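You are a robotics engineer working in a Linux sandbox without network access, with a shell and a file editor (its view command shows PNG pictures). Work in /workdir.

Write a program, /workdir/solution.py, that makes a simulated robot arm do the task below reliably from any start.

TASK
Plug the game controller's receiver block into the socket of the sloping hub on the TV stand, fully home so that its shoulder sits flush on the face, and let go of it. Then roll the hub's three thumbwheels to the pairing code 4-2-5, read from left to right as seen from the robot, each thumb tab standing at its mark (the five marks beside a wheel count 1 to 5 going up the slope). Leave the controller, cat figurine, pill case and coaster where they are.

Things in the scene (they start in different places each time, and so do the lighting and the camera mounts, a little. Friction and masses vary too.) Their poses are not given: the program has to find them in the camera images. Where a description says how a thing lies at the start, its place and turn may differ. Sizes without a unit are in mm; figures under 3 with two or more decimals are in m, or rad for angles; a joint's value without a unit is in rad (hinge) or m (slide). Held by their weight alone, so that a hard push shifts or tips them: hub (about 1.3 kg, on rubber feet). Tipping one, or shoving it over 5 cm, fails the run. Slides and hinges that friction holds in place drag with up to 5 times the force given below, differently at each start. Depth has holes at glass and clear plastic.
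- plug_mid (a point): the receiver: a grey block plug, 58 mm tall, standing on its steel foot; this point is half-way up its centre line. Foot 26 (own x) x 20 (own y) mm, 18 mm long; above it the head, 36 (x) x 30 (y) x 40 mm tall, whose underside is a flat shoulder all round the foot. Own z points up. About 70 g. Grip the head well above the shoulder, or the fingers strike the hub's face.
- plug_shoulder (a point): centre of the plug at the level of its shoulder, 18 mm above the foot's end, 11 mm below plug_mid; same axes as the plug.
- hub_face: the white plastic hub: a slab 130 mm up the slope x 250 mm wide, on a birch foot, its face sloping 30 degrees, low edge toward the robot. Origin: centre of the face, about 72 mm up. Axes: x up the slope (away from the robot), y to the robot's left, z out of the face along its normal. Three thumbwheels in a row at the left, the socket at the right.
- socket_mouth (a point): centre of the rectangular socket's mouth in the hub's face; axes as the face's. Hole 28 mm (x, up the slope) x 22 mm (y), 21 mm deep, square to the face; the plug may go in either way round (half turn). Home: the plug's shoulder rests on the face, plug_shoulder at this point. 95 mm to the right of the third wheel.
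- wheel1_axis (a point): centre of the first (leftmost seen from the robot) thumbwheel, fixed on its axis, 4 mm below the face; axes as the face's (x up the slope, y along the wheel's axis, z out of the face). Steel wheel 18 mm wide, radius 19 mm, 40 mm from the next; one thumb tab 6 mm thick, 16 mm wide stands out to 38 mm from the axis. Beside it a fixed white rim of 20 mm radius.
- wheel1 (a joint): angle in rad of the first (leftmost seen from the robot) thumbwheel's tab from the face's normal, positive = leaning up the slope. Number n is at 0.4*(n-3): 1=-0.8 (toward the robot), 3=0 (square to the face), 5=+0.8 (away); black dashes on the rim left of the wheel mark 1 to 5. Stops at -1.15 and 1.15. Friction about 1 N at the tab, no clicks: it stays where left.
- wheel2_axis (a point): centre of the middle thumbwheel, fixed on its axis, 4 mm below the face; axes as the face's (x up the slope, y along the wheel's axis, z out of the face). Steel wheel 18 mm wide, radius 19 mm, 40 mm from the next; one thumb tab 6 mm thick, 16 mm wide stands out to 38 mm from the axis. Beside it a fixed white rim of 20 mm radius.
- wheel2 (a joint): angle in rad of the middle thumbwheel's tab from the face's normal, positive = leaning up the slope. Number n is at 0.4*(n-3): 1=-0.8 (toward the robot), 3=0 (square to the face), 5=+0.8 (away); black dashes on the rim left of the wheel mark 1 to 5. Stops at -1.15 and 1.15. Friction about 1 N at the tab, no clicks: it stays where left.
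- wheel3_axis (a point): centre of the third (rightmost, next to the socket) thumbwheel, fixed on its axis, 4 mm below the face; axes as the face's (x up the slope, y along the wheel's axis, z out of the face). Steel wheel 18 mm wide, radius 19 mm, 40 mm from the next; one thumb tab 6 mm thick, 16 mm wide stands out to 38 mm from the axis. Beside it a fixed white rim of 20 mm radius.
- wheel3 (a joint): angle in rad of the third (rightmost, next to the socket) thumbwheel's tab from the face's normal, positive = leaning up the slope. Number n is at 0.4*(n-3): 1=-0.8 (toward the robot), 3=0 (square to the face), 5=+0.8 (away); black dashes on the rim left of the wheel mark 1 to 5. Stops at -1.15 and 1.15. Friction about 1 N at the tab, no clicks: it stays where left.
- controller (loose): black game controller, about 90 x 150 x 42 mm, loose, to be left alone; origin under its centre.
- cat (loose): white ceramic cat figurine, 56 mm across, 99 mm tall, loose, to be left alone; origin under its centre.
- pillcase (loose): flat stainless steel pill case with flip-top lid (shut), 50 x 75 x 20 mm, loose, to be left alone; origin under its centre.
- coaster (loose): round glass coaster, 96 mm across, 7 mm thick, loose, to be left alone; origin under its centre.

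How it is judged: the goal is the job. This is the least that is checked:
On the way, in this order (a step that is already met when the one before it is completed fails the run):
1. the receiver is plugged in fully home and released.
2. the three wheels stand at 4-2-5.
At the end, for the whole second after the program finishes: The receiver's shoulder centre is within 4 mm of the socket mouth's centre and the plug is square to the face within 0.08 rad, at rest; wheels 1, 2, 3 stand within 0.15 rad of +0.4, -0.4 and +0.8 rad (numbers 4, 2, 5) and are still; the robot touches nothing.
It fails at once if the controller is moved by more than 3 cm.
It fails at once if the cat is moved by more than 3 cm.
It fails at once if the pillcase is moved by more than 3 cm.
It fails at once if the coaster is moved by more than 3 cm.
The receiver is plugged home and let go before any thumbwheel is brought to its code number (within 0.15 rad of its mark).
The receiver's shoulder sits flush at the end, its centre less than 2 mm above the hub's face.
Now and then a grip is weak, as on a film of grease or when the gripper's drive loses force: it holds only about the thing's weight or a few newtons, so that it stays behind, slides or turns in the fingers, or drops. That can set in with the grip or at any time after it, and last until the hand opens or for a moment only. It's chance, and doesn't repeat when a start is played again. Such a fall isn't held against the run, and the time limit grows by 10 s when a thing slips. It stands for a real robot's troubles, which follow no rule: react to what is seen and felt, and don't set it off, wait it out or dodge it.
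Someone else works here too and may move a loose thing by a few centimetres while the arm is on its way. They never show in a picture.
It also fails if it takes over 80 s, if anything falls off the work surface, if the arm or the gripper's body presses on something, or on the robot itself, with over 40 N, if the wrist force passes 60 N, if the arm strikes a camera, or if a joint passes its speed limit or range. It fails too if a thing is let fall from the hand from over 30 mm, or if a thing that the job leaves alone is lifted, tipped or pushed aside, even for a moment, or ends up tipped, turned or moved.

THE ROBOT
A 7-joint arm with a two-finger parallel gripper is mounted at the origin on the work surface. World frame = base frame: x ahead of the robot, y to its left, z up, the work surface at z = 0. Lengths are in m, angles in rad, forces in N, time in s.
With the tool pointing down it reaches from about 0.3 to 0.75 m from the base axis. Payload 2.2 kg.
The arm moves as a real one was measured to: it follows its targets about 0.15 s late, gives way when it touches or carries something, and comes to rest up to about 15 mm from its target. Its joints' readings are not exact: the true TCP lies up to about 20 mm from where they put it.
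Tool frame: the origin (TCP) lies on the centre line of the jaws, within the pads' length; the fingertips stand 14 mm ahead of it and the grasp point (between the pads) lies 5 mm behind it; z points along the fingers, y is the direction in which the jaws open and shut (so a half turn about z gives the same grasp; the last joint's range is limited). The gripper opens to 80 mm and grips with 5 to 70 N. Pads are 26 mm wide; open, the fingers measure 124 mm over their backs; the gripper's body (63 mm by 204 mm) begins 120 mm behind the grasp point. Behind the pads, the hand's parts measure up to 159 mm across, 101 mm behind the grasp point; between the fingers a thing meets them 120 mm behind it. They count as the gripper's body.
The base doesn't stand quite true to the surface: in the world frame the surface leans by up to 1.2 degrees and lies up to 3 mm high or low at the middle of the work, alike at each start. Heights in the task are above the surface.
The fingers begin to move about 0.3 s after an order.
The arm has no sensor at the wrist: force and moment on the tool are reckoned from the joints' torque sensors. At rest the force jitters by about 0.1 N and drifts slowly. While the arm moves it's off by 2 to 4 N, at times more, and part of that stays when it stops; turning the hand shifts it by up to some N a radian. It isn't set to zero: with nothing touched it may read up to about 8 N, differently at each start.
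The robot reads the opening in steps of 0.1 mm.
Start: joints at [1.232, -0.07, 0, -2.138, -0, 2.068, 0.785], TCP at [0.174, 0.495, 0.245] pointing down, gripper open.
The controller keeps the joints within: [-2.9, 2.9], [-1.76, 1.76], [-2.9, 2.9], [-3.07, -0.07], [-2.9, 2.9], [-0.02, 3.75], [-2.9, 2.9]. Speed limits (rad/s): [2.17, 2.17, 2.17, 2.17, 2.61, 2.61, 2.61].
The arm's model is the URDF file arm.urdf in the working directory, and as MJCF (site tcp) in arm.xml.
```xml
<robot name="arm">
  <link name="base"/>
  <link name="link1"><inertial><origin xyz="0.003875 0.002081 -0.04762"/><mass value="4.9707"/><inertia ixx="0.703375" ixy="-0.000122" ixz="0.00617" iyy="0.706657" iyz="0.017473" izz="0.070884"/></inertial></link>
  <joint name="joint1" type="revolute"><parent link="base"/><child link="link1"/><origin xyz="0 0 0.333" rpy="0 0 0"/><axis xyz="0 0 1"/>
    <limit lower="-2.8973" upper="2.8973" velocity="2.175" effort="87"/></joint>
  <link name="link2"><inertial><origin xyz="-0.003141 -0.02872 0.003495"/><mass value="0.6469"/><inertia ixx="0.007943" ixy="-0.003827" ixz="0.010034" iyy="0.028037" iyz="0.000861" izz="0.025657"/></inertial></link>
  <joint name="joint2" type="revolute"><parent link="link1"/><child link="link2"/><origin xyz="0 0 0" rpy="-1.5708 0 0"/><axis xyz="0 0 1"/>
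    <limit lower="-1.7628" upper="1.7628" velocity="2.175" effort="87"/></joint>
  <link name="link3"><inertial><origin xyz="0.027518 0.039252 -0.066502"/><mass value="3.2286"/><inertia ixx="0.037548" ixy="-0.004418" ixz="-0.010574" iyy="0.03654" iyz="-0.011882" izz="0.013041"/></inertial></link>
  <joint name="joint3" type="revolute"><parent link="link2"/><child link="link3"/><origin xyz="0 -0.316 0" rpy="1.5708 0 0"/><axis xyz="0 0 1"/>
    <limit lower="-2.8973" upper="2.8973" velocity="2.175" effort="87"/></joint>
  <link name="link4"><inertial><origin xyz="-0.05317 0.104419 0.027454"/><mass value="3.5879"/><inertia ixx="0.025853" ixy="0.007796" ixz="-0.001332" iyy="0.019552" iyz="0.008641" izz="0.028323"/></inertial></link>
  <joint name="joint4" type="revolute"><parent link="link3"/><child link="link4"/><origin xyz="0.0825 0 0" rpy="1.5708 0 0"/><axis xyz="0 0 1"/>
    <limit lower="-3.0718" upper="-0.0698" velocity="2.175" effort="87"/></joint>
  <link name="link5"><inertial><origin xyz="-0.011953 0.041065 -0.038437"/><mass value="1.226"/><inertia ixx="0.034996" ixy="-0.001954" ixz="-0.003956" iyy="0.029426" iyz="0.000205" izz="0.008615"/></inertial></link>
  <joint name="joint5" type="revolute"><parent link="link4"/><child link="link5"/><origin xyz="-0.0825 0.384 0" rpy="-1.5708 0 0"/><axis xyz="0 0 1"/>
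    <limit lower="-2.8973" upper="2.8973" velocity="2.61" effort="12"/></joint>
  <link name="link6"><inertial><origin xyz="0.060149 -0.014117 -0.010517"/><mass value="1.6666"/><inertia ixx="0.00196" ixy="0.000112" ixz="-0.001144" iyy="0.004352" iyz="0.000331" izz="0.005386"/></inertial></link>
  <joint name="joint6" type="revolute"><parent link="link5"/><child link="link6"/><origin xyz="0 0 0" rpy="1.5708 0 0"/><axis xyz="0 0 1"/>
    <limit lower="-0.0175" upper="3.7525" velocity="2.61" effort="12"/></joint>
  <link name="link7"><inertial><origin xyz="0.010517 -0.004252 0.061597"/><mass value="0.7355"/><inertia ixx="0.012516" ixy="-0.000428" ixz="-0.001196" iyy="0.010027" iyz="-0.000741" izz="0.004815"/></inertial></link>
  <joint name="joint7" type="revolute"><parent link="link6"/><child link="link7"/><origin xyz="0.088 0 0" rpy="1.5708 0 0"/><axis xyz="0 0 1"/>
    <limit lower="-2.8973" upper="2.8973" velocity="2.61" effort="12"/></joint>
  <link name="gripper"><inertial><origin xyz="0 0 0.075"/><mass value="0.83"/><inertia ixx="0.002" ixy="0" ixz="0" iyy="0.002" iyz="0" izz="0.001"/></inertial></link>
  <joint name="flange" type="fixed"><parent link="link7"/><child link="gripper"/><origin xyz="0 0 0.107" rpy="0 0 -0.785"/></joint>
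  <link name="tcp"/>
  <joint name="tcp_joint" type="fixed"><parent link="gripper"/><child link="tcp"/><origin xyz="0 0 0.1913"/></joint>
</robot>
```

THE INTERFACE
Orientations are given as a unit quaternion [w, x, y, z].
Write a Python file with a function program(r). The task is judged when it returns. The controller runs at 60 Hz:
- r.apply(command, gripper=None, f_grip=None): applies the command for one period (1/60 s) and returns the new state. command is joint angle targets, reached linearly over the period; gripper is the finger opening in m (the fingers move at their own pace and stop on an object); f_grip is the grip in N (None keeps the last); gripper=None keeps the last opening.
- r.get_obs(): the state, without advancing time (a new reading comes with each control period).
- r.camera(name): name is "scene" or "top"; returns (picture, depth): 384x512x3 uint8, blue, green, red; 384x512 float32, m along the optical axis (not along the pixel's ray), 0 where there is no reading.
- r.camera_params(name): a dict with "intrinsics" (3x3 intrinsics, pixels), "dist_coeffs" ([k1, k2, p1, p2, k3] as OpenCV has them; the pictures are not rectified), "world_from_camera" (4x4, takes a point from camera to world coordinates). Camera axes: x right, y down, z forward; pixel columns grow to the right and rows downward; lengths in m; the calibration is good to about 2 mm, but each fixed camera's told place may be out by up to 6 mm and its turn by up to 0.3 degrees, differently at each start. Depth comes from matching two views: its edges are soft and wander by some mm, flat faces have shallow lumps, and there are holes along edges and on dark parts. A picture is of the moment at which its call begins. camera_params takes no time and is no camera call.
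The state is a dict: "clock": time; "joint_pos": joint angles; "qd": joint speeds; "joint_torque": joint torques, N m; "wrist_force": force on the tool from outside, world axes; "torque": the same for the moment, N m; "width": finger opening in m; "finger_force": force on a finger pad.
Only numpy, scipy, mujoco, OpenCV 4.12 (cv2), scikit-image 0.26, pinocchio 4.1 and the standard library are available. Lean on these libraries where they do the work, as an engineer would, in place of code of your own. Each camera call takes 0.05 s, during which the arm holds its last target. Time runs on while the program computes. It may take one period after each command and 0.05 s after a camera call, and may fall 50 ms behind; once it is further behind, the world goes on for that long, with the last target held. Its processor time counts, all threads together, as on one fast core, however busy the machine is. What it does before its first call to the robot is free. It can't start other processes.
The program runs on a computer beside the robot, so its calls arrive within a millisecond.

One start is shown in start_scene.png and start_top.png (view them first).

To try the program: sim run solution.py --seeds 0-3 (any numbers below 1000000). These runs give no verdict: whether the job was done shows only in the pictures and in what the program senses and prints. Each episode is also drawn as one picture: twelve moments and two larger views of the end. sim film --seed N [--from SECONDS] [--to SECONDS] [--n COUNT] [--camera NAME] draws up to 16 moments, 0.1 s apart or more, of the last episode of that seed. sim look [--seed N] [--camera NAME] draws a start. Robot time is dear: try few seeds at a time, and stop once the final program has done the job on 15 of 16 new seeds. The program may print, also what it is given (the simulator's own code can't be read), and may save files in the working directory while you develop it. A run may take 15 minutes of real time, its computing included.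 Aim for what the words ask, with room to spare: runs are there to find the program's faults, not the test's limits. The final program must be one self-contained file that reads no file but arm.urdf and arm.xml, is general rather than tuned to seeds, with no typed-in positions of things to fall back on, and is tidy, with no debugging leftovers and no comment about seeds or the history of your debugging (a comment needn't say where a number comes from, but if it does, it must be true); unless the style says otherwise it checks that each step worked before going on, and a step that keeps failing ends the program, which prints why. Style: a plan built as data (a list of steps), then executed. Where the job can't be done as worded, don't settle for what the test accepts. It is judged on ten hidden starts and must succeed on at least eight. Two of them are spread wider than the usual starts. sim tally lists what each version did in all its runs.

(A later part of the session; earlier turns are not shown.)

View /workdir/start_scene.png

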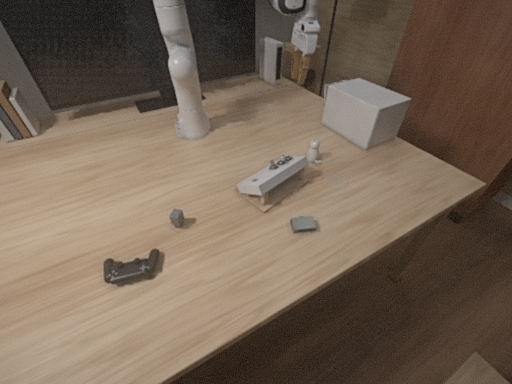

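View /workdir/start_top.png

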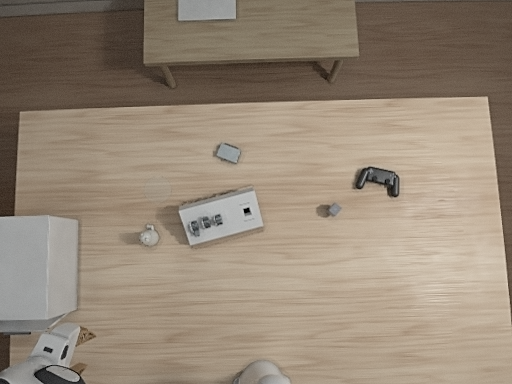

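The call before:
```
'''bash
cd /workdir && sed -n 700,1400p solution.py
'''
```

```text
        self.opening, self.grip = self.obs["width"], 20.0
        self.integral = np.zeros(7)
        self.stop()

    @property
    def q(self):
        return np.array(self.obs["joint_pos"])

    @property
    def width(self):
        return self.obs["width"]

    @property
    def tool(self):
        return self.belief.hand(self.q)

    @property
    def aim(self):
        return self.belief.hand(self.path[-1])

    def stop(self):
        """Take the place where the arm stands as its aim."""
        self.path = deque([self.q] * (self.DELAY + 1), maxlen=self.DELAY + 1)

    def solve(self, target, start=None, rounds=40):
        offsets = self.belief.x[Belief.JOINTS]
        start = self.path[-1] if start is None else start
        return self.kinematics.solve(pose(-self.belief.x[Belief.SLACK]) @ target, start + offsets, rounds) - offsets

    def posture(self, target):
        """Joint angles for a pose, from an elbow-up posture that faces it; None if out of comfortable reach."""
        bearing = np.arctan2(target[1, 3], target[0, 3])
        wrist = (np.pi / 4 + bearing - np.arctan2(-target[0, 1], target[1, 1]) + 2 * np.pi) % (2 * np.pi) - np.pi
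        q = self.solve(target, np.array([bearing, 0.2, 0, -2.2, 0, 2.4, np.clip(wrist, -2.7, 2.7)]))
        return q if self.reaches(q, target) and q[3] > -2.95 else None

    def reaches(self, q, target):
        return abs(twist(self.belief.hand(q), target)).max() < 3e-3

    def step(self, aim, soft=None):
        """One period. Along the twists in soft (6 x n, orthonormal) the arm stays springy."""
        before, now = self.path[-2], self.path[-1]
        speed, acceleration = (aim - before) / (2 * DT), np.clip((aim - 2 * now + before) / DT ** 2, -8, 8)
        self.path.append(aim)
        error, J = self.path[0] - self.q, self.kinematics.jacobian(self.q)
        held = error if soft is None else error - np.linalg.pinv(J, 0.02) @ soft @ soft.T @ J @ error
        self.integral = np.clip(self.integral + 3 * DT * np.clip(held, -0.01, 0.01), -0.06, 0.06)
        K = np.diag(self.STIFFNESS) + J.T @ (self.TOOL_STIFFNESS[:, None] * J)
        D = np.diag(self.DAMPING) + J.T @ (self.TOOL_DAMPING[:, None] * J)
        torque = (self.kinematics.inertial_torque(self.q, acceleration) + D @ speed
                  + 0.8 * self.FRICTION * np.tanh(speed / 0.004 + error / 0.003))
        command = now + 0.4 * np.clip(error, -0.05, 0.05) + self.integral + np.linalg.solve(K, torque)
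        command = np.clip(command, self.kinematics.low + 0.02, self.kinematics.high - 0.02)
        self.obs = self.robot.apply(command, self.opening, self.grip)
        self.force += 0.25 * (self.obs["wrist_force"] - self.force)

    def wait(self, seconds, soft=None):
        for _ in range(round(seconds / DT)):
            self.step(self.path[-1], soft)

    def settle(self, tolerance=1.5 * MM, patience=1.0):
        """Wait until the tool rests at its aim; return how far off it is."""
        recent = deque(maxlen=6)
        for _ in range(round(patience / DT)):
            self.step(self.path[-1])
            recent.append(self.tool[:3, 3] - self.aim[:3, 3])
            still = len(recent) == recent.maxlen and np.linalg.norm(recent[0] - recent[-1]) < 0.4 * MM
            if still and np.linalg.norm(recent[-1]) < tolerance:
                break
        return np.linalg.norm(recent[-1])

    def follow(self, knots, speed, force_limit):
        """Run smoothly through joint postures, no faster than speed at the tool."""
        knots = np.array([self.path[-1]] + knots)
        places = np.array([self.kinematics.tool(q)[:3, 3] for q in knots])
        spans = np.maximum(np.linalg.norm(np.diff(places, axis=0), axis=1) / speed,
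                           np.max(abs(np.diff(knots, axis=0)) / self.JOINT_SPEED, axis=1))
        times = np.r_[0, np.cumsum(spans + 1e-6)]
        ramp = int(np.clip(0.45 * np.sqrt(times[-1]), 0.15, 0.5) / DT)
        clock = np.arange(-ramp - 6, times[-1] / DT + ramp + 7) * DT
        track = np.array([np.interp(clock, times, joint) for joint in knots.T]).T
        for size in (ramp, 9):
            track = ndimage.uniform_filter1d(track, size | 1, axis=0, mode="nearest")
        unloaded = self.force.copy()
        for aim in track[ramp // 2:len(track) - ramp // 2]:
            self.step(aim)
            if np.linalg.norm(self.force - unloaded) > force_limit:
                self.stop()
                raise StepFailed("the hand met something on its way")

    def move(self, *targets, speed=0.25, force_limit=25.0):
        """Take the tool along straight lines through the poses."""
        knots, here = [self.path[-1]], self.aim
        for target in targets:
            way = twist(here, target)
            count = int(max(np.linalg.norm(way[:3]) / 0.03, np.linalg.norm(way[3:]) / 0.2)) + 1
            for i in range(1, count + 1):
                knots.append(self.solve(nudged(here, way * i / count), knots[-1]))
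            if not self.reaches(knots[-1], target):
                raise StepFailed("a pose is out of reach")
            here = target
        self.follow(knots[1:], speed, force_limit)

    def swing(self, target, height, speed=0.45):
        """Rise to a height, swing over in joint space, and come down on the pose."""
        def raised(T):
            return pose((0, 0, max(height - T[2, 3], 0))) @ T

        end = self.posture(target)
        if end is None:
            raise StepFailed("a pose is out of reach")
        knots = list(np.linspace(self.solve(raised(self.aim)), self.solve(raised(target), end), 8))
        for i, q in enumerate(knots[1:-1], 1):
            lack = max(height - self.belief.hand(q)[2, 3], 0)
            knots[i] = q + np.linalg.pinv(self.kinematics.jacobian(q), 0.02)[:, 2] * lack
        self.follow(knots + [end], speed, 30.0)

    def jaws(self, opening, grip=20.0, wait=True, soft=None):
        self.opening, self.grip = opening, grip
        if wait:
            self.wait(0.4, soft)
            for _ in range(30):
                before = self.width
                self.wait(0.05, soft)
                if abs(self.width - before) < 0.25 * MM:
                    break


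class Press:
    """Advances the tool along a direction until it bears on something with a given force."""

    SPEED_PER_NEWTON = 2 * MM
    MAX_LEAD = 16 * MM          # of the aim over the tool

    def __init__(self, arm, direction, start=None):
        self.arm, self.direction, self.start = arm, direction, arm.aim if start is None else start
        self.free_integral, self.offset = arm.integral.copy(), twist(self.start, arm.aim)
        self.unloaded, self.advance, self.speed = arm.force.copy(), 0.0, 0.0
        self.soft, self.aside = np.r_[direction, 0, 0, 0][:, None], np.zeros(3)

    @property
    def travel(self):
        return (self.arm.tool[:3, 3] - self.start[:3, 3]) @ self.direction

    @property
    def load(self):
        return (self.unloaded - self.arm.force) @ self.direction

    def step(self, force):
        """Up to 4 N too much is let be: turning back against the joints' friction would start a chatter."""
        lack = force - self.load
        wanted = self.SPEED_PER_NEWTON * (lack if lack > 0 else min(lack + 4, 0))
        self.speed += 0.15 * (np.clip(wanted, -0.005, 0.018) - self.speed)
        self.advance = min(self.advance + self.speed * DT, self.travel + self.MAX_LEAD)
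        self.offset += 0.15 * (np.r_[self.aside, 0, 0, 0] - self.offset)
        target = pose(self.advance * self.direction) @ nudged(self.start, self.offset)
        self.arm.step(self.arm.solve(target, rounds=3), self.soft)

    def run(self, force, limit):
        """Press on; return whether the tool was stopped before it had gone as far as the limit."""
        recent = deque(maxlen=15)
        for _ in range(round(5 / DT)):
            self.step(force)
            recent.append(self.travel)
            if recent[-1] > limit:
                return False
            if len(recent) == recent.maxlen and np.ptp(recent) < 0.4 * MM and self.load > 0.75 * force:
                break
        return True

    def go_along(self):
        """Stop correcting sideways: from here on, what the tool bears on guides it."""
        self.aside = (self.arm.tool - self.start)[:3, 3] - self.travel * self.direction
        self.soft, self.arm.integral = np.eye(6), self.free_integral

    def ease_off(self):
        """Take the load off without drawing back."""
        arm = self.arm
        start, end = arm.path[-1], arm.q
        for part in np.sin(np.linspace(0, np.pi / 2, 18)) ** 2:
            arm.step(start + part * (end - start), np.eye(6))


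# ---------------------------------------------------------------- the job

class Grasp(NamedTuple):
    tool: np.ndarray    # in the plug's frame
    width: float
    opening: float
    regrips: int        # how often the plug must be put down again before it can go into the socket


def pusher(angle, way, lean):
    """The tool, in a wheel's frame, when the side of the shut fingers touches a tab to push it a way (+1 or -1)."""
    sin, cos = np.sin(way * (angle - lean)), np.cos(angle - lean)
    for tips in TAB_REACH * cos + TAB_HALF * sin - np.arange(8, 0, -0.25) * MM:
        radius = (tips - TAB_HALF * sin) / cos if sin > 0 else TAB_REACH
        side = radius * sin - TAB_HALF * cos
        tool = pose(turn=(0, lean, 0)) @ pose((way * (side - HALF_PAD), 0, tips + TIP)) @ DOWN
        lowest = carry(tool, (HALF_PAD, 0, TIP))[2] + AXLES[0][2]
        if lowest > 3.5 * MM and np.hypot(tips, min(side, 0)) > 23 * MM:      # clear of the face and the wheel
            break
    return tool


def search_strokes():
    """Offsets on the face, one a period. Long straight strokes overcome the foot's sticking; small circles don't."""
    corners = [(0, 0), (-6, 0)]
    for row in (0, 1.3, -1.3, 2.6, -2.6):
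        corners += [(corners[-1][0], row), (-corners[-1][0], row)]
    corners = np.array(corners) * MM
    way = np.r_[0, np.cumsum(np.linalg.norm(np.diff(corners, axis=0), axis=1) + 1e-9)]
    return np.array([np.interp(np.arange(0, way[-1], 0.011 * DT), way, axis) for axis in corners.T]).T


class Job:
    GRIP_FORCE = 45.0
    GRIP_HEIGHT = 27 * MM       # of the TCP over the plug's shoulder
    APPROACH = pose((0, 0, -45 * MM))
    PAD_GIVE = 0.15 * MM        # of a fingertip per newton
    TRAVEL_HEIGHT = 0.18        # of the TCP: a held plug clears the hub

    def __init__(self, robot):
        self.robot = robot
        self.belief = Belief(Kinematics(), {name: Camera(robot.camera_params(name)) for name in CAMERAS})
        self.arm = Arm(robot, self.belief)
        self.clutter = None
        self.lean = None            # of the hand at the hub, from the face's normal toward upright
        self.grasp = None
        self.last_seen = None
        self.tabs = [None] * 3
        self.felt = [False] * 3     # the fingers bore on the tab at its mark

    # -- seeing

    def shoot(self, frames=2):
        readings = []
        for name in CAMERAS:
            shots = []
            for _ in range(frames):
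                readings.append(self.robot.get_obs()["joint_pos"])
                shots.append(self.robot.camera(name))
            self.belief.cameras[name].load(shots)
        self.belief.set_hand(np.mean(readings, axis=0), self.robot.get_obs()["width"])

    def look(self, hub=False, frames=2):
        """Take pictures and correct the hand's pose, and the hub's if asked."""
        belief = self.belief
        self.shoot(frames)
        belief.forget(Belief.SLACK, 1 * MM)
        belief.loosen(Belief.JOINTS, 0.0007)
        if hub:
            start = belief.save()
            belief.loosen(Belief.HUB, [0.7 * MM, 0.7 * MM, 0.004])
            if share(belief.fit({"hub": 2})["hub"]) < 0.45:
                belief.restore(start)
                belief.loosen(Belief.HUB, [0.03, 0.03, 0.2])
                if share(belief.refit({"hub": 12}, 3)["hub"]) < 0.4:
                    belief.restore(start)
                    raise StepFailed("the hub is not where it was")
        start = belief.save()
        doubt = np.sqrt(belief.P[Belief.JOINTS, Belief.JOINTS].mean())
        for radius in (10, 14) if doubt > 0.009 else (3, 8):
            if share(belief.refit({"hand": radius})["hand"]) > 0.4:
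                return
            belief.restore(start)
        raise StepFailed("the fingers cannot be made out in the pictures")

    def note_clutter(self):
        """Keep the top camera's view of what stands on the table, except where the arm hides it."""
        cloud = self.belief.cloud("top")
        if self.clutter is None:
            self.clutter = cloud
            return
        hidden = ndimage.binary_dilation(cloud[..., 2] > 0.135, iterations=5)
        self.clutter = np.where(hidden[..., None], self.clutter, cloud)

    def obstacles(self, near):
        """World points of the things near a place; glass counts where depth has a patch of holes."""
        belief, cloud = self.belief, self.clutter
        glass = ndimage.binary_opening(np.isnan(cloud[..., 2]), iterations=2)
        eye = inv(belief.in_camera("top", "table", belief.x))
        rays = belief.cameras["top"].pixel_rays[glass] @ eye[:3, :3].T
        points = np.vstack([cloud[(cloud[..., 2] > 0.012) & (cloud[..., 2] < 0.3)],
                            eye[:3, 3] + rays * (0.007 - eye[2, 3]) / rays[:, 2:]])
        points = carry(belief.frame("table"), points)
        return points[np.linalg.norm(points[:, :2] - near[:2], axis=1) < 0.45][::2]

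    @staticmethod
    def clearance(tool, opening, points):
        local = carry(inv(tool), points)
        return min(prism.distance(local).min(initial=1.0) for prism in fingers(opening) + PALM)

    def update_tabs(self):
        """Twice over, since each tab can hide part of its neighbours."""
        for wheel in (2, 1, 0) * 2:
            self.tabs[wheel] = read_tab(self.belief, wheel, self.tabs)
        return "tabs at " + ", ".join(f"{angle:+.2f}" for angle in self.tabs)

    def read_tabs(self):
        self.arm.move(self.drawn_back())
        self.arm.settle(4 * MM)
        self.look(hub=True, frames=3)
        return self.update_tabs()

    def plug_offset(self):
        """The plug's shoulder from the socket's mouth in the hub's axes, and its tilt from the face's normal."""
        T = inv(self.belief.frame("hub")) @ self.belief.frame("plug")
        return T[:3, 3] - SOCKET, np.arccos(np.clip(T[2, 2], -1, 1))

    def plugged(self):
        if self.belief.plug_on != "hub":
            return False
        offset, tilt = self.plug_offset()
        return np.hypot(*offset[:2]) < 5 * MM and offset[2] < 15 * MM and tilt < 0.2

    def holding(self):
        return self.belief.plug_on == "hand" and self.arm.width > 0.02

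    def check_hold(self):
        if not self.holding():
            self.last_seen, self.belief.plug_on = self.arm.tool[:3, 3], None
            raise StepFailed("the plug has slipped out of the fingers")
< truncated lines 324-386 >
...f.frame("plug") @ grasp.tool
        arm.move(tool @ pose((0, 0, -35 * MM)), tool, speed=0.09, force_limit=12.0)
        arm.settle(1 * MM, 0.7)
        held = inv(arm.tool) @ belief.frame("plug")
        arm.jaws(0.0, self.GRIP_FORCE)
        if not -5 * MM < arm.width - grasp.width < 1.5 * MM:
            found = arm.width
            arm.jaws(grasp.opening)
            arm.move(arm.aim @ self.APPROACH)
            raise StepFailed(f"the fingers closed to {found / MM:.1f} mm, not {grasp.width / MM:.0f} mm")
        self.grasp, squared = grasp, inv(grasp.tool)
        squared[[0, 2], 3] = held[[0, 2], 3]
        belief.put_plug("hand", squared, [2 * MM, 0.2 * MM, 2 * MM, 0.003, 0.02, 0.003])
        arm.move(pose((0, 0, 0.03)) @ arm.aim, speed=0.15)
        arm.wait(0.1)
        self.check_hold()

    def free_place(self):
        """A pose on clear table for the held plug, from which it can be grasped better; upright if the hand allows."""
        arm, table, tool = self.arm, self.belief.frame("table"), inv(self.belief.plug_in_parent())
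        here = arm.tool[:2, 3]
        points = self.obstacles(here)
        places = [np.array([radius * np.cos(bearing), radius * np.sin(bearing)])
                  for radius in np.arange(0.42, 0.67, 0.04) for bearing in np.arange(-1.0, 0.6, 0.09)]
        places = [place for place in sorted(places, key=lambda place: np.linalg.norm(place - here))
                  if np.linalg.norm(place - here) < 0.33
                  and np.linalg.norm(points[:, :2] - place, axis=1).min(initial=1.0) > 0.08]
        for rest, regrips in [(STANDING[0], 0)] + [(T, 1) for T in LYING] + [(STANDING[1], 2)]:
            if (rest @ tool)[2, 2] > -0.42:
                continue
            for place in places[:12]:
                options = []
                for yaw in np.arange(8) * np.pi / 4:
                    plug = table @ pose((*place, 0), (0, 0, yaw)) @ rest
                    q = arm.posture(pose((0, 0, 0.015)) @ plug @ tool)
                    if (q is not None and arm.posture(plug @ tool @ self.APPROACH) is not None
                            and self.clearance(plug @ tool, 0.07, points) > 0.02):
                        options.append((np.linalg.norm((q - arm.q) / arm.JOINT_SPEED), plug))
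                for _, plug in sorted(options, key=lambda option: option[0])[:4]:
                    grasp = self.choose_grasp(plug, table)
                    if grasp and grasp.regrips <= regrips:
                        return plug
        raise StepFailed("there is no clear place to put the plug down")

    def set_down(self):
        arm, belief = self.arm, self.belief
        plug, table = self.free_place(), belief.frame("table")
        arm.swing(pose((0, 0, 0.015)) @ plug @ inv(belief.plug_in_parent()), self.TRAVEL_HEIGHT, 0.35)
        arm.settle(2 * MM, 0.6)
        self.check_hold()
        press = Press(arm, -table[:3, 2])
        press.run(6.0, 0.045)
        press.ease_off()
        belief.put_plug("table", inv(table) @ plug, [3 * MM, 3 * MM, 0.3 * MM, 0.003, 0.003, 0.05])
        self.last_seen = plug[:3, 3]
        arm.jaws(self.grasp.width + 0.03)
        arm.move(arm.aim @ self.APPROACH)

    def plug_at(self, gap):
        """The tool pose that holds the plug square over the socket, its foot's end a gap off the face."""
        held = inv(self.belief.plug_in_parent())
        turn = 0 if held[0, 0] > 0 else np.pi
        return self.belief.frame("hub") @ pose(SOCKET + (0, 0, FOOT_LENGTH + gap), (0, 0, turn)) @ held

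    def at_hub(self, place, lean=None):
        return self.belief.frame("hub") @ pose(place, (0, self.lean if lean is None else lean, 0)) @ DOWN

    def choose_lean(self):
        """The cameras see more of a hand along the face's normal, but near the base the arm cannot fold so far."""
        places = [SOCKET + (0, 0, 0.075)] + [axle + (-0.045, 0, 0.065) for axle in AXLES]
        for lean in (0.1, 0.18, 0.26, 0.34, 0.42):
            postures = [self.arm.posture(self.at_hub(place, lean)) for place in places]
            if all(q is not None and q[3] > -2.9 and q[5] < 3.0 for q in postures):
                break
        return lean

    def drawn_back(self):
        """The nearest pose before the wheels that leaves the top camera a clear view of the tabs, above all things."""
        for rise in np.arange(0.03, 0.2, 0.025):
            target = pose((0, 0, rise)) @ self.at_hub((-0.065, AXLES[1][1], 0.085), 0.1)
            q = self.arm.posture(target)
            if q is not None and q[3] > -2.9:
                break
        return target

    def go_to_lookout(self, bearing):
        """Hold the hand where both cameras see the fingers well, and measure it."""
        lookout = pose(turn=(0, 0, np.clip(bearing, -1.0, 0.9))) @ pose((0.55, 0, 0.2), (0, -0.45, 0)) @ DOWN
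        self.arm.swing(lookout, self.TRAVEL_HEIGHT, 0.6)
        self.arm.settle(5 * MM)
        self.look()

    # -- the steps

    def survey(self):
        self.shoot(3)
        self.belief.fit_table()
        find_hub(self.belief)
        self.note_clutter()
        self.lean = self.choose_lean()
        found = find_plug(self.belief)
        self.last_seen = self.belief.frame("plug" if found else "hub")[:3, 3]
        return f"hub at {np.round(self.belief.x[Belief.HUB], 3)}, {self.update_tabs()}"

    def locate(self):
        """Put the plug down if it is still held; else find it, looking from beside its last known place."""
        arm, belief = self.arm, self.belief
        if self.holding():
            self.set_down()
            return "put back on the table"
        belief.plug_on = None
        arm.jaws(max(arm.opening, 0.05), wait=False)
        bearing = np.arctan2(self.last_seen[1], self.last_seen[0])
        for aside in (0.6, -0.7):
            self.go_to_lookout(bearing + aside)
            self.note_clutter()
            if find_plug(belief):
                self.last_seen = belief.frame("plug")[:3, 3]
                to_plug = inv(belief.frame("plug")) @ belief.frame("table")
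                self.clutter[PLUG_SURROUNDS.distance(carry(to_plug, self.clutter)) < 0] = 0
                return f"on the {belief.plug_on} at {np.round(self.last_seen, 3)}"
        raise StepFailed("the plug is nowhere to be seen")

    def take(self):
        """Grasp the plug; one that lies, or stands hemmed in, is first stood on a clear place."""
        for _ in range(3):
            grasp = self.choose_grasp(self.belief.frame("plug"), self.belief.frame(self.belief.plug_on))
            if grasp is None:
                raise StepFailed("the fingers cannot get round the plug")
            self.pick(grasp)
            if grasp.regrips == 0:
                return f"fingers at {self.arm.width / MM:.1f} mm"
            self.set_down()
        raise StepFailed("the plug could not be stood up")

    def present(self):
        """Hold the plug square over the socket, allowing for how it sits in the fingers."""
        arm = self.arm
        for _ in range(2):
            target = self.plug_at(28 * MM)
            if np.linalg.norm((target - arm.aim)[:3, 3]) > 0.05:
                arm.swing(target, self.TRAVEL_HEIGHT, 0.3)
            else:
                arm.move(target, speed=0.1)
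            arm.settle(2 * MM)
            self.check_hold()
            self.look(hub=True, frames=3)
            moved = self.see_held_plug()
            across, outward, turned = moved[0] / MM, moved[2] / MM, moved[4]
            report = f"it has slid {across:+.0f}, {outward:+.0f} mm and turned {turned:+.2f} rad in the fingers"
            if abs(across) > 12 or not -7 < outward < 17 or abs(turned) > 0.3 or arm.posture(self.plug_at(0)) is None:
                break
            if self.plug_offset()[1] < 0.07:
                return report
        raise StepFailed(report)

    def insert(self):
        """Press the foot in; if it lands on the rim, slide it to and fro until it sinks."""
        arm, belief, gap = self.arm, self.belief, 10 * MM
        arm.move(self.plug_at(gap), speed=0.06, force_limit=15.0)
        arm.settle(1.5 * MM, 0.4)
        self.look(hub=True)
        belief.loosen(Belief.PLUG, [0.5 * MM, 0, 0.5 * MM, 0, 0.005, 0])
        belief.fit({"plug": 0})
        hub = belief.frame("hub")
        press = Press(arm, -hub[:3, 2], self.plug_at(gap))
        stopped = press.run(5.0, gap + 5 * MM)
        rim, searched = press.travel, 0.0
        for aside in search_strokes():
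            if not stopped or not self.holding():
                break
            press.aside, searched = hub[:3, :2] @ aside, searched + DT
            press.step(4.0)
            stopped = press.travel < rim + 1.5 * MM
        if not stopped and self.holding():
            press.go_along()
            press.run(13.0, gap + FOOT_LENGTH + 6 * MM)
        depth = press.travel - gap
        press.ease_off()
        if not stopped and self.holding():
            self.look(hub=True)
            self.see_held_plug()
            offset, tilt = self.plug_offset()
            if np.hypot(*offset[:2]) < 5 * MM and offset[2] < 10 * MM and tilt < 0.2:
                return f"{depth / MM:.1f} mm deep after {searched:.1f} s of searching"
        arm.move(pose(hub[:3, 2] * (depth + 30 * MM)) @ arm.aim, speed=0.08)
        raise StepFailed("the plug did not go into the socket")

    def release(self):
        arm = self.arm
        arm.jaws(self.grasp.width + 0.02, soft=np.eye(6))
        self.last_seen = self.belief.frame("plug")[:3, 3]
        self.belief.put_plug(*in_socket())
        arm.move(arm.aim @ pose((0, 0, -0.045)), speed=0.12, force_limit=15.0)

    def seat(self):
        """See that the plug sits flush; press it home with shut fingers if it does not."""
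        arm, belief = self.arm, self.belief
        for _ in range(3):
            arm.jaws(0.0, wait=False)
            arm.move(self.at_hub(SOCKET + (0, 0, 0.085)))
            arm.settle(3 * MM)
            arm.jaws(0.0, wait=arm.width > 1 * MM)
            self.look(hub=True)
            match = best_plug(belief, [in_socket(proud * MM) for proud in (0, 6, 12)], 1.0, 2)
            if share(match) < 0.4 or not self.plugged():
                belief.plug_on = None
                raise StepFailed("the plug is not in the socket")
            offset, tilt = self.plug_offset()
            if offset[2] < 1.2 * MM and tilt < 0.06:
                return f"shoulder {offset[2] / MM:+.1f} mm off the face, tilt {tilt:.3f} rad"
            corner = carry(pose(turn=(0, self.lean, 0)) @ DOWN, (HALF_PAD, 0, TIP))     # it touches first
            top = self.at_hub(SOCKET + (0, 0, offset[2] + HEAD_HEIGHT + 6 * MM) - corner)
            arm.move(top, speed=0.12)
            arm.settle()
            press = Press(arm, -belief.frame("hub")[:3, 2])
            press.run(12.0, 30 * MM)
            proud = offset[2] + 6 * MM - press.travel
            press.ease_off()
            arm.move(top @ pose((0, 0, -0.01)), speed=0.12)
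            if proud < 1.2 * MM:
                return f"pressed; shoulder {proud / MM:+.1f} mm off the face"
        raise StepFailed("the plug will not go fully home")

    def roll(self, wheel):
        """Push a tab along its arc to its mark with the side of the shut fingers."""
        arm, goal, start = self.arm, MARKS[wheel], self.tabs[wheel]
        way = 1 if goal > start else -1
        axle = self.belief.frame("hub") @ pose(AXLES[wheel])

        def touching(angle, back=0.0):
            return axle @ pose((-way * back, 0, 0)) @ pusher(angle, way, self.lean)

        def above(T):
            return T @ pose((0, 0, ((inv(axle) @ T)[2, 3] - 0.068) / np.cos(self.lean)))

        first = np.clip(start - way * 0.08, -1.1, 1.1)
        behind = touching(first, 9 * MM)
        self.felt[wheel] = False
        arm.move(above(behind))
        try:
            arm.move(behind, speed=0.08, force_limit=12.0)
            arm.settle(1.5 * MM, 0.4)
            unloaded = arm.force.copy()
            arm.move(*map(touching, np.linspace(first, goal - way * 0.12, 10)), speed=0.04, force_limit=20.0)
            give = min(self.PAD_GIVE * np.linalg.norm(arm.force - unloaded), 1.2 * MM)
            arm.move(touching(goal, -give), speed=0.01, force_limit=20.0)
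            touched = arm.obs["finger_force"] > 0.1 or np.linalg.norm(arm.force - unloaded) > 3.0
            self.felt[wheel] = arm.settle(0.7 * MM, 1.0) < 1.5 * MM and touched
        except StepFailed as failure:
            print(f"wheel {wheel + 1}: {failure}")
        clear = pose(axle[:3, :3] @ (-way * 7 * MM, 0, 3 * MM)) @ arm.aim
        arm.move(clear, speed=0.06)
        arm.move(above(clear), speed=0.15)
        self.tabs[wheel] = goal
        if self.felt[wheel]:
            return "the tab was felt at its mark"
        readings = self.read_tabs()
        if not self.wheel_set(wheel):
            raise StepFailed(f"the tab was not felt at its mark; {readings}")
        return readings

    def wheel_set(self, wheel):
        """Touch places a tab more finely than the cameras do, so a felt tab need only look about right."""
        return abs(self.tabs[wheel] - MARKS[wheel]) < (0.3 if self.felt[wheel] else 0.1)

    def inspect(self):
        readings = self.read_tabs()
        if not all(map(self.wheel_set, range(3))):
            raise StepFailed(readings)
        return readings


# ---------------------------------------------------------------- the plan

class Step(NamedTuple):
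    name: str
    action: Callable
    arguments: tuple = ()
    retry_from: str = ""                # the step to go back to after a failure; itself if empty
    skip_if: Callable = None
    tries: int = 4


PLAN = [
    Step("survey", Job.survey),
    Step("locate plug", Job.locate),
    Step("take plug", Job.take, retry_from="locate plug", skip_if=Job.plugged),
    Step("present plug", Job.present, retry_from="locate plug", skip_if=Job.plugged),
    Step("insert plug", Job.insert, retry_from="present plug", skip_if=Job.plugged),
    Step("release plug", Job.release, retry_from="locate plug", skip_if=Job.plugged),
    Step("seat plug", Job.seat, retry_from="locate plug"),
    Step("roll wheel 3", Job.roll, (2,), skip_if=Job.wheel_set),
    Step("roll wheel 2", Job.roll, (1,), skip_if=Job.wheel_set),
    Step("roll wheel 1", Job.roll, (0,), skip_if=Job.wheel_set),
    Step("inspect", Job.inspect, retry_from="roll wheel 3"),
]


def program(r):
    job = Job(r)
    names = [step.name for step in PLAN]
    failures = dict.fromkeys(names, 0)
    index = 0
    while index < len(PLAN):
        step = PLAN[index]
        index += 1
        if step.skip_if and step.skip_if(job, *step.arguments):
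            continue
        try:
            outcome = step.action(job, *step.arguments) or "done"
        except StepFailed as failure:
            outcome = f"failed: {failure}"
            failures[step.name] += 1
            index = names.index(step.retry_from or step.name)
        print(f"{r.get_obs()['clock']:5.1f} s  {step.name}: {outcome}")
```

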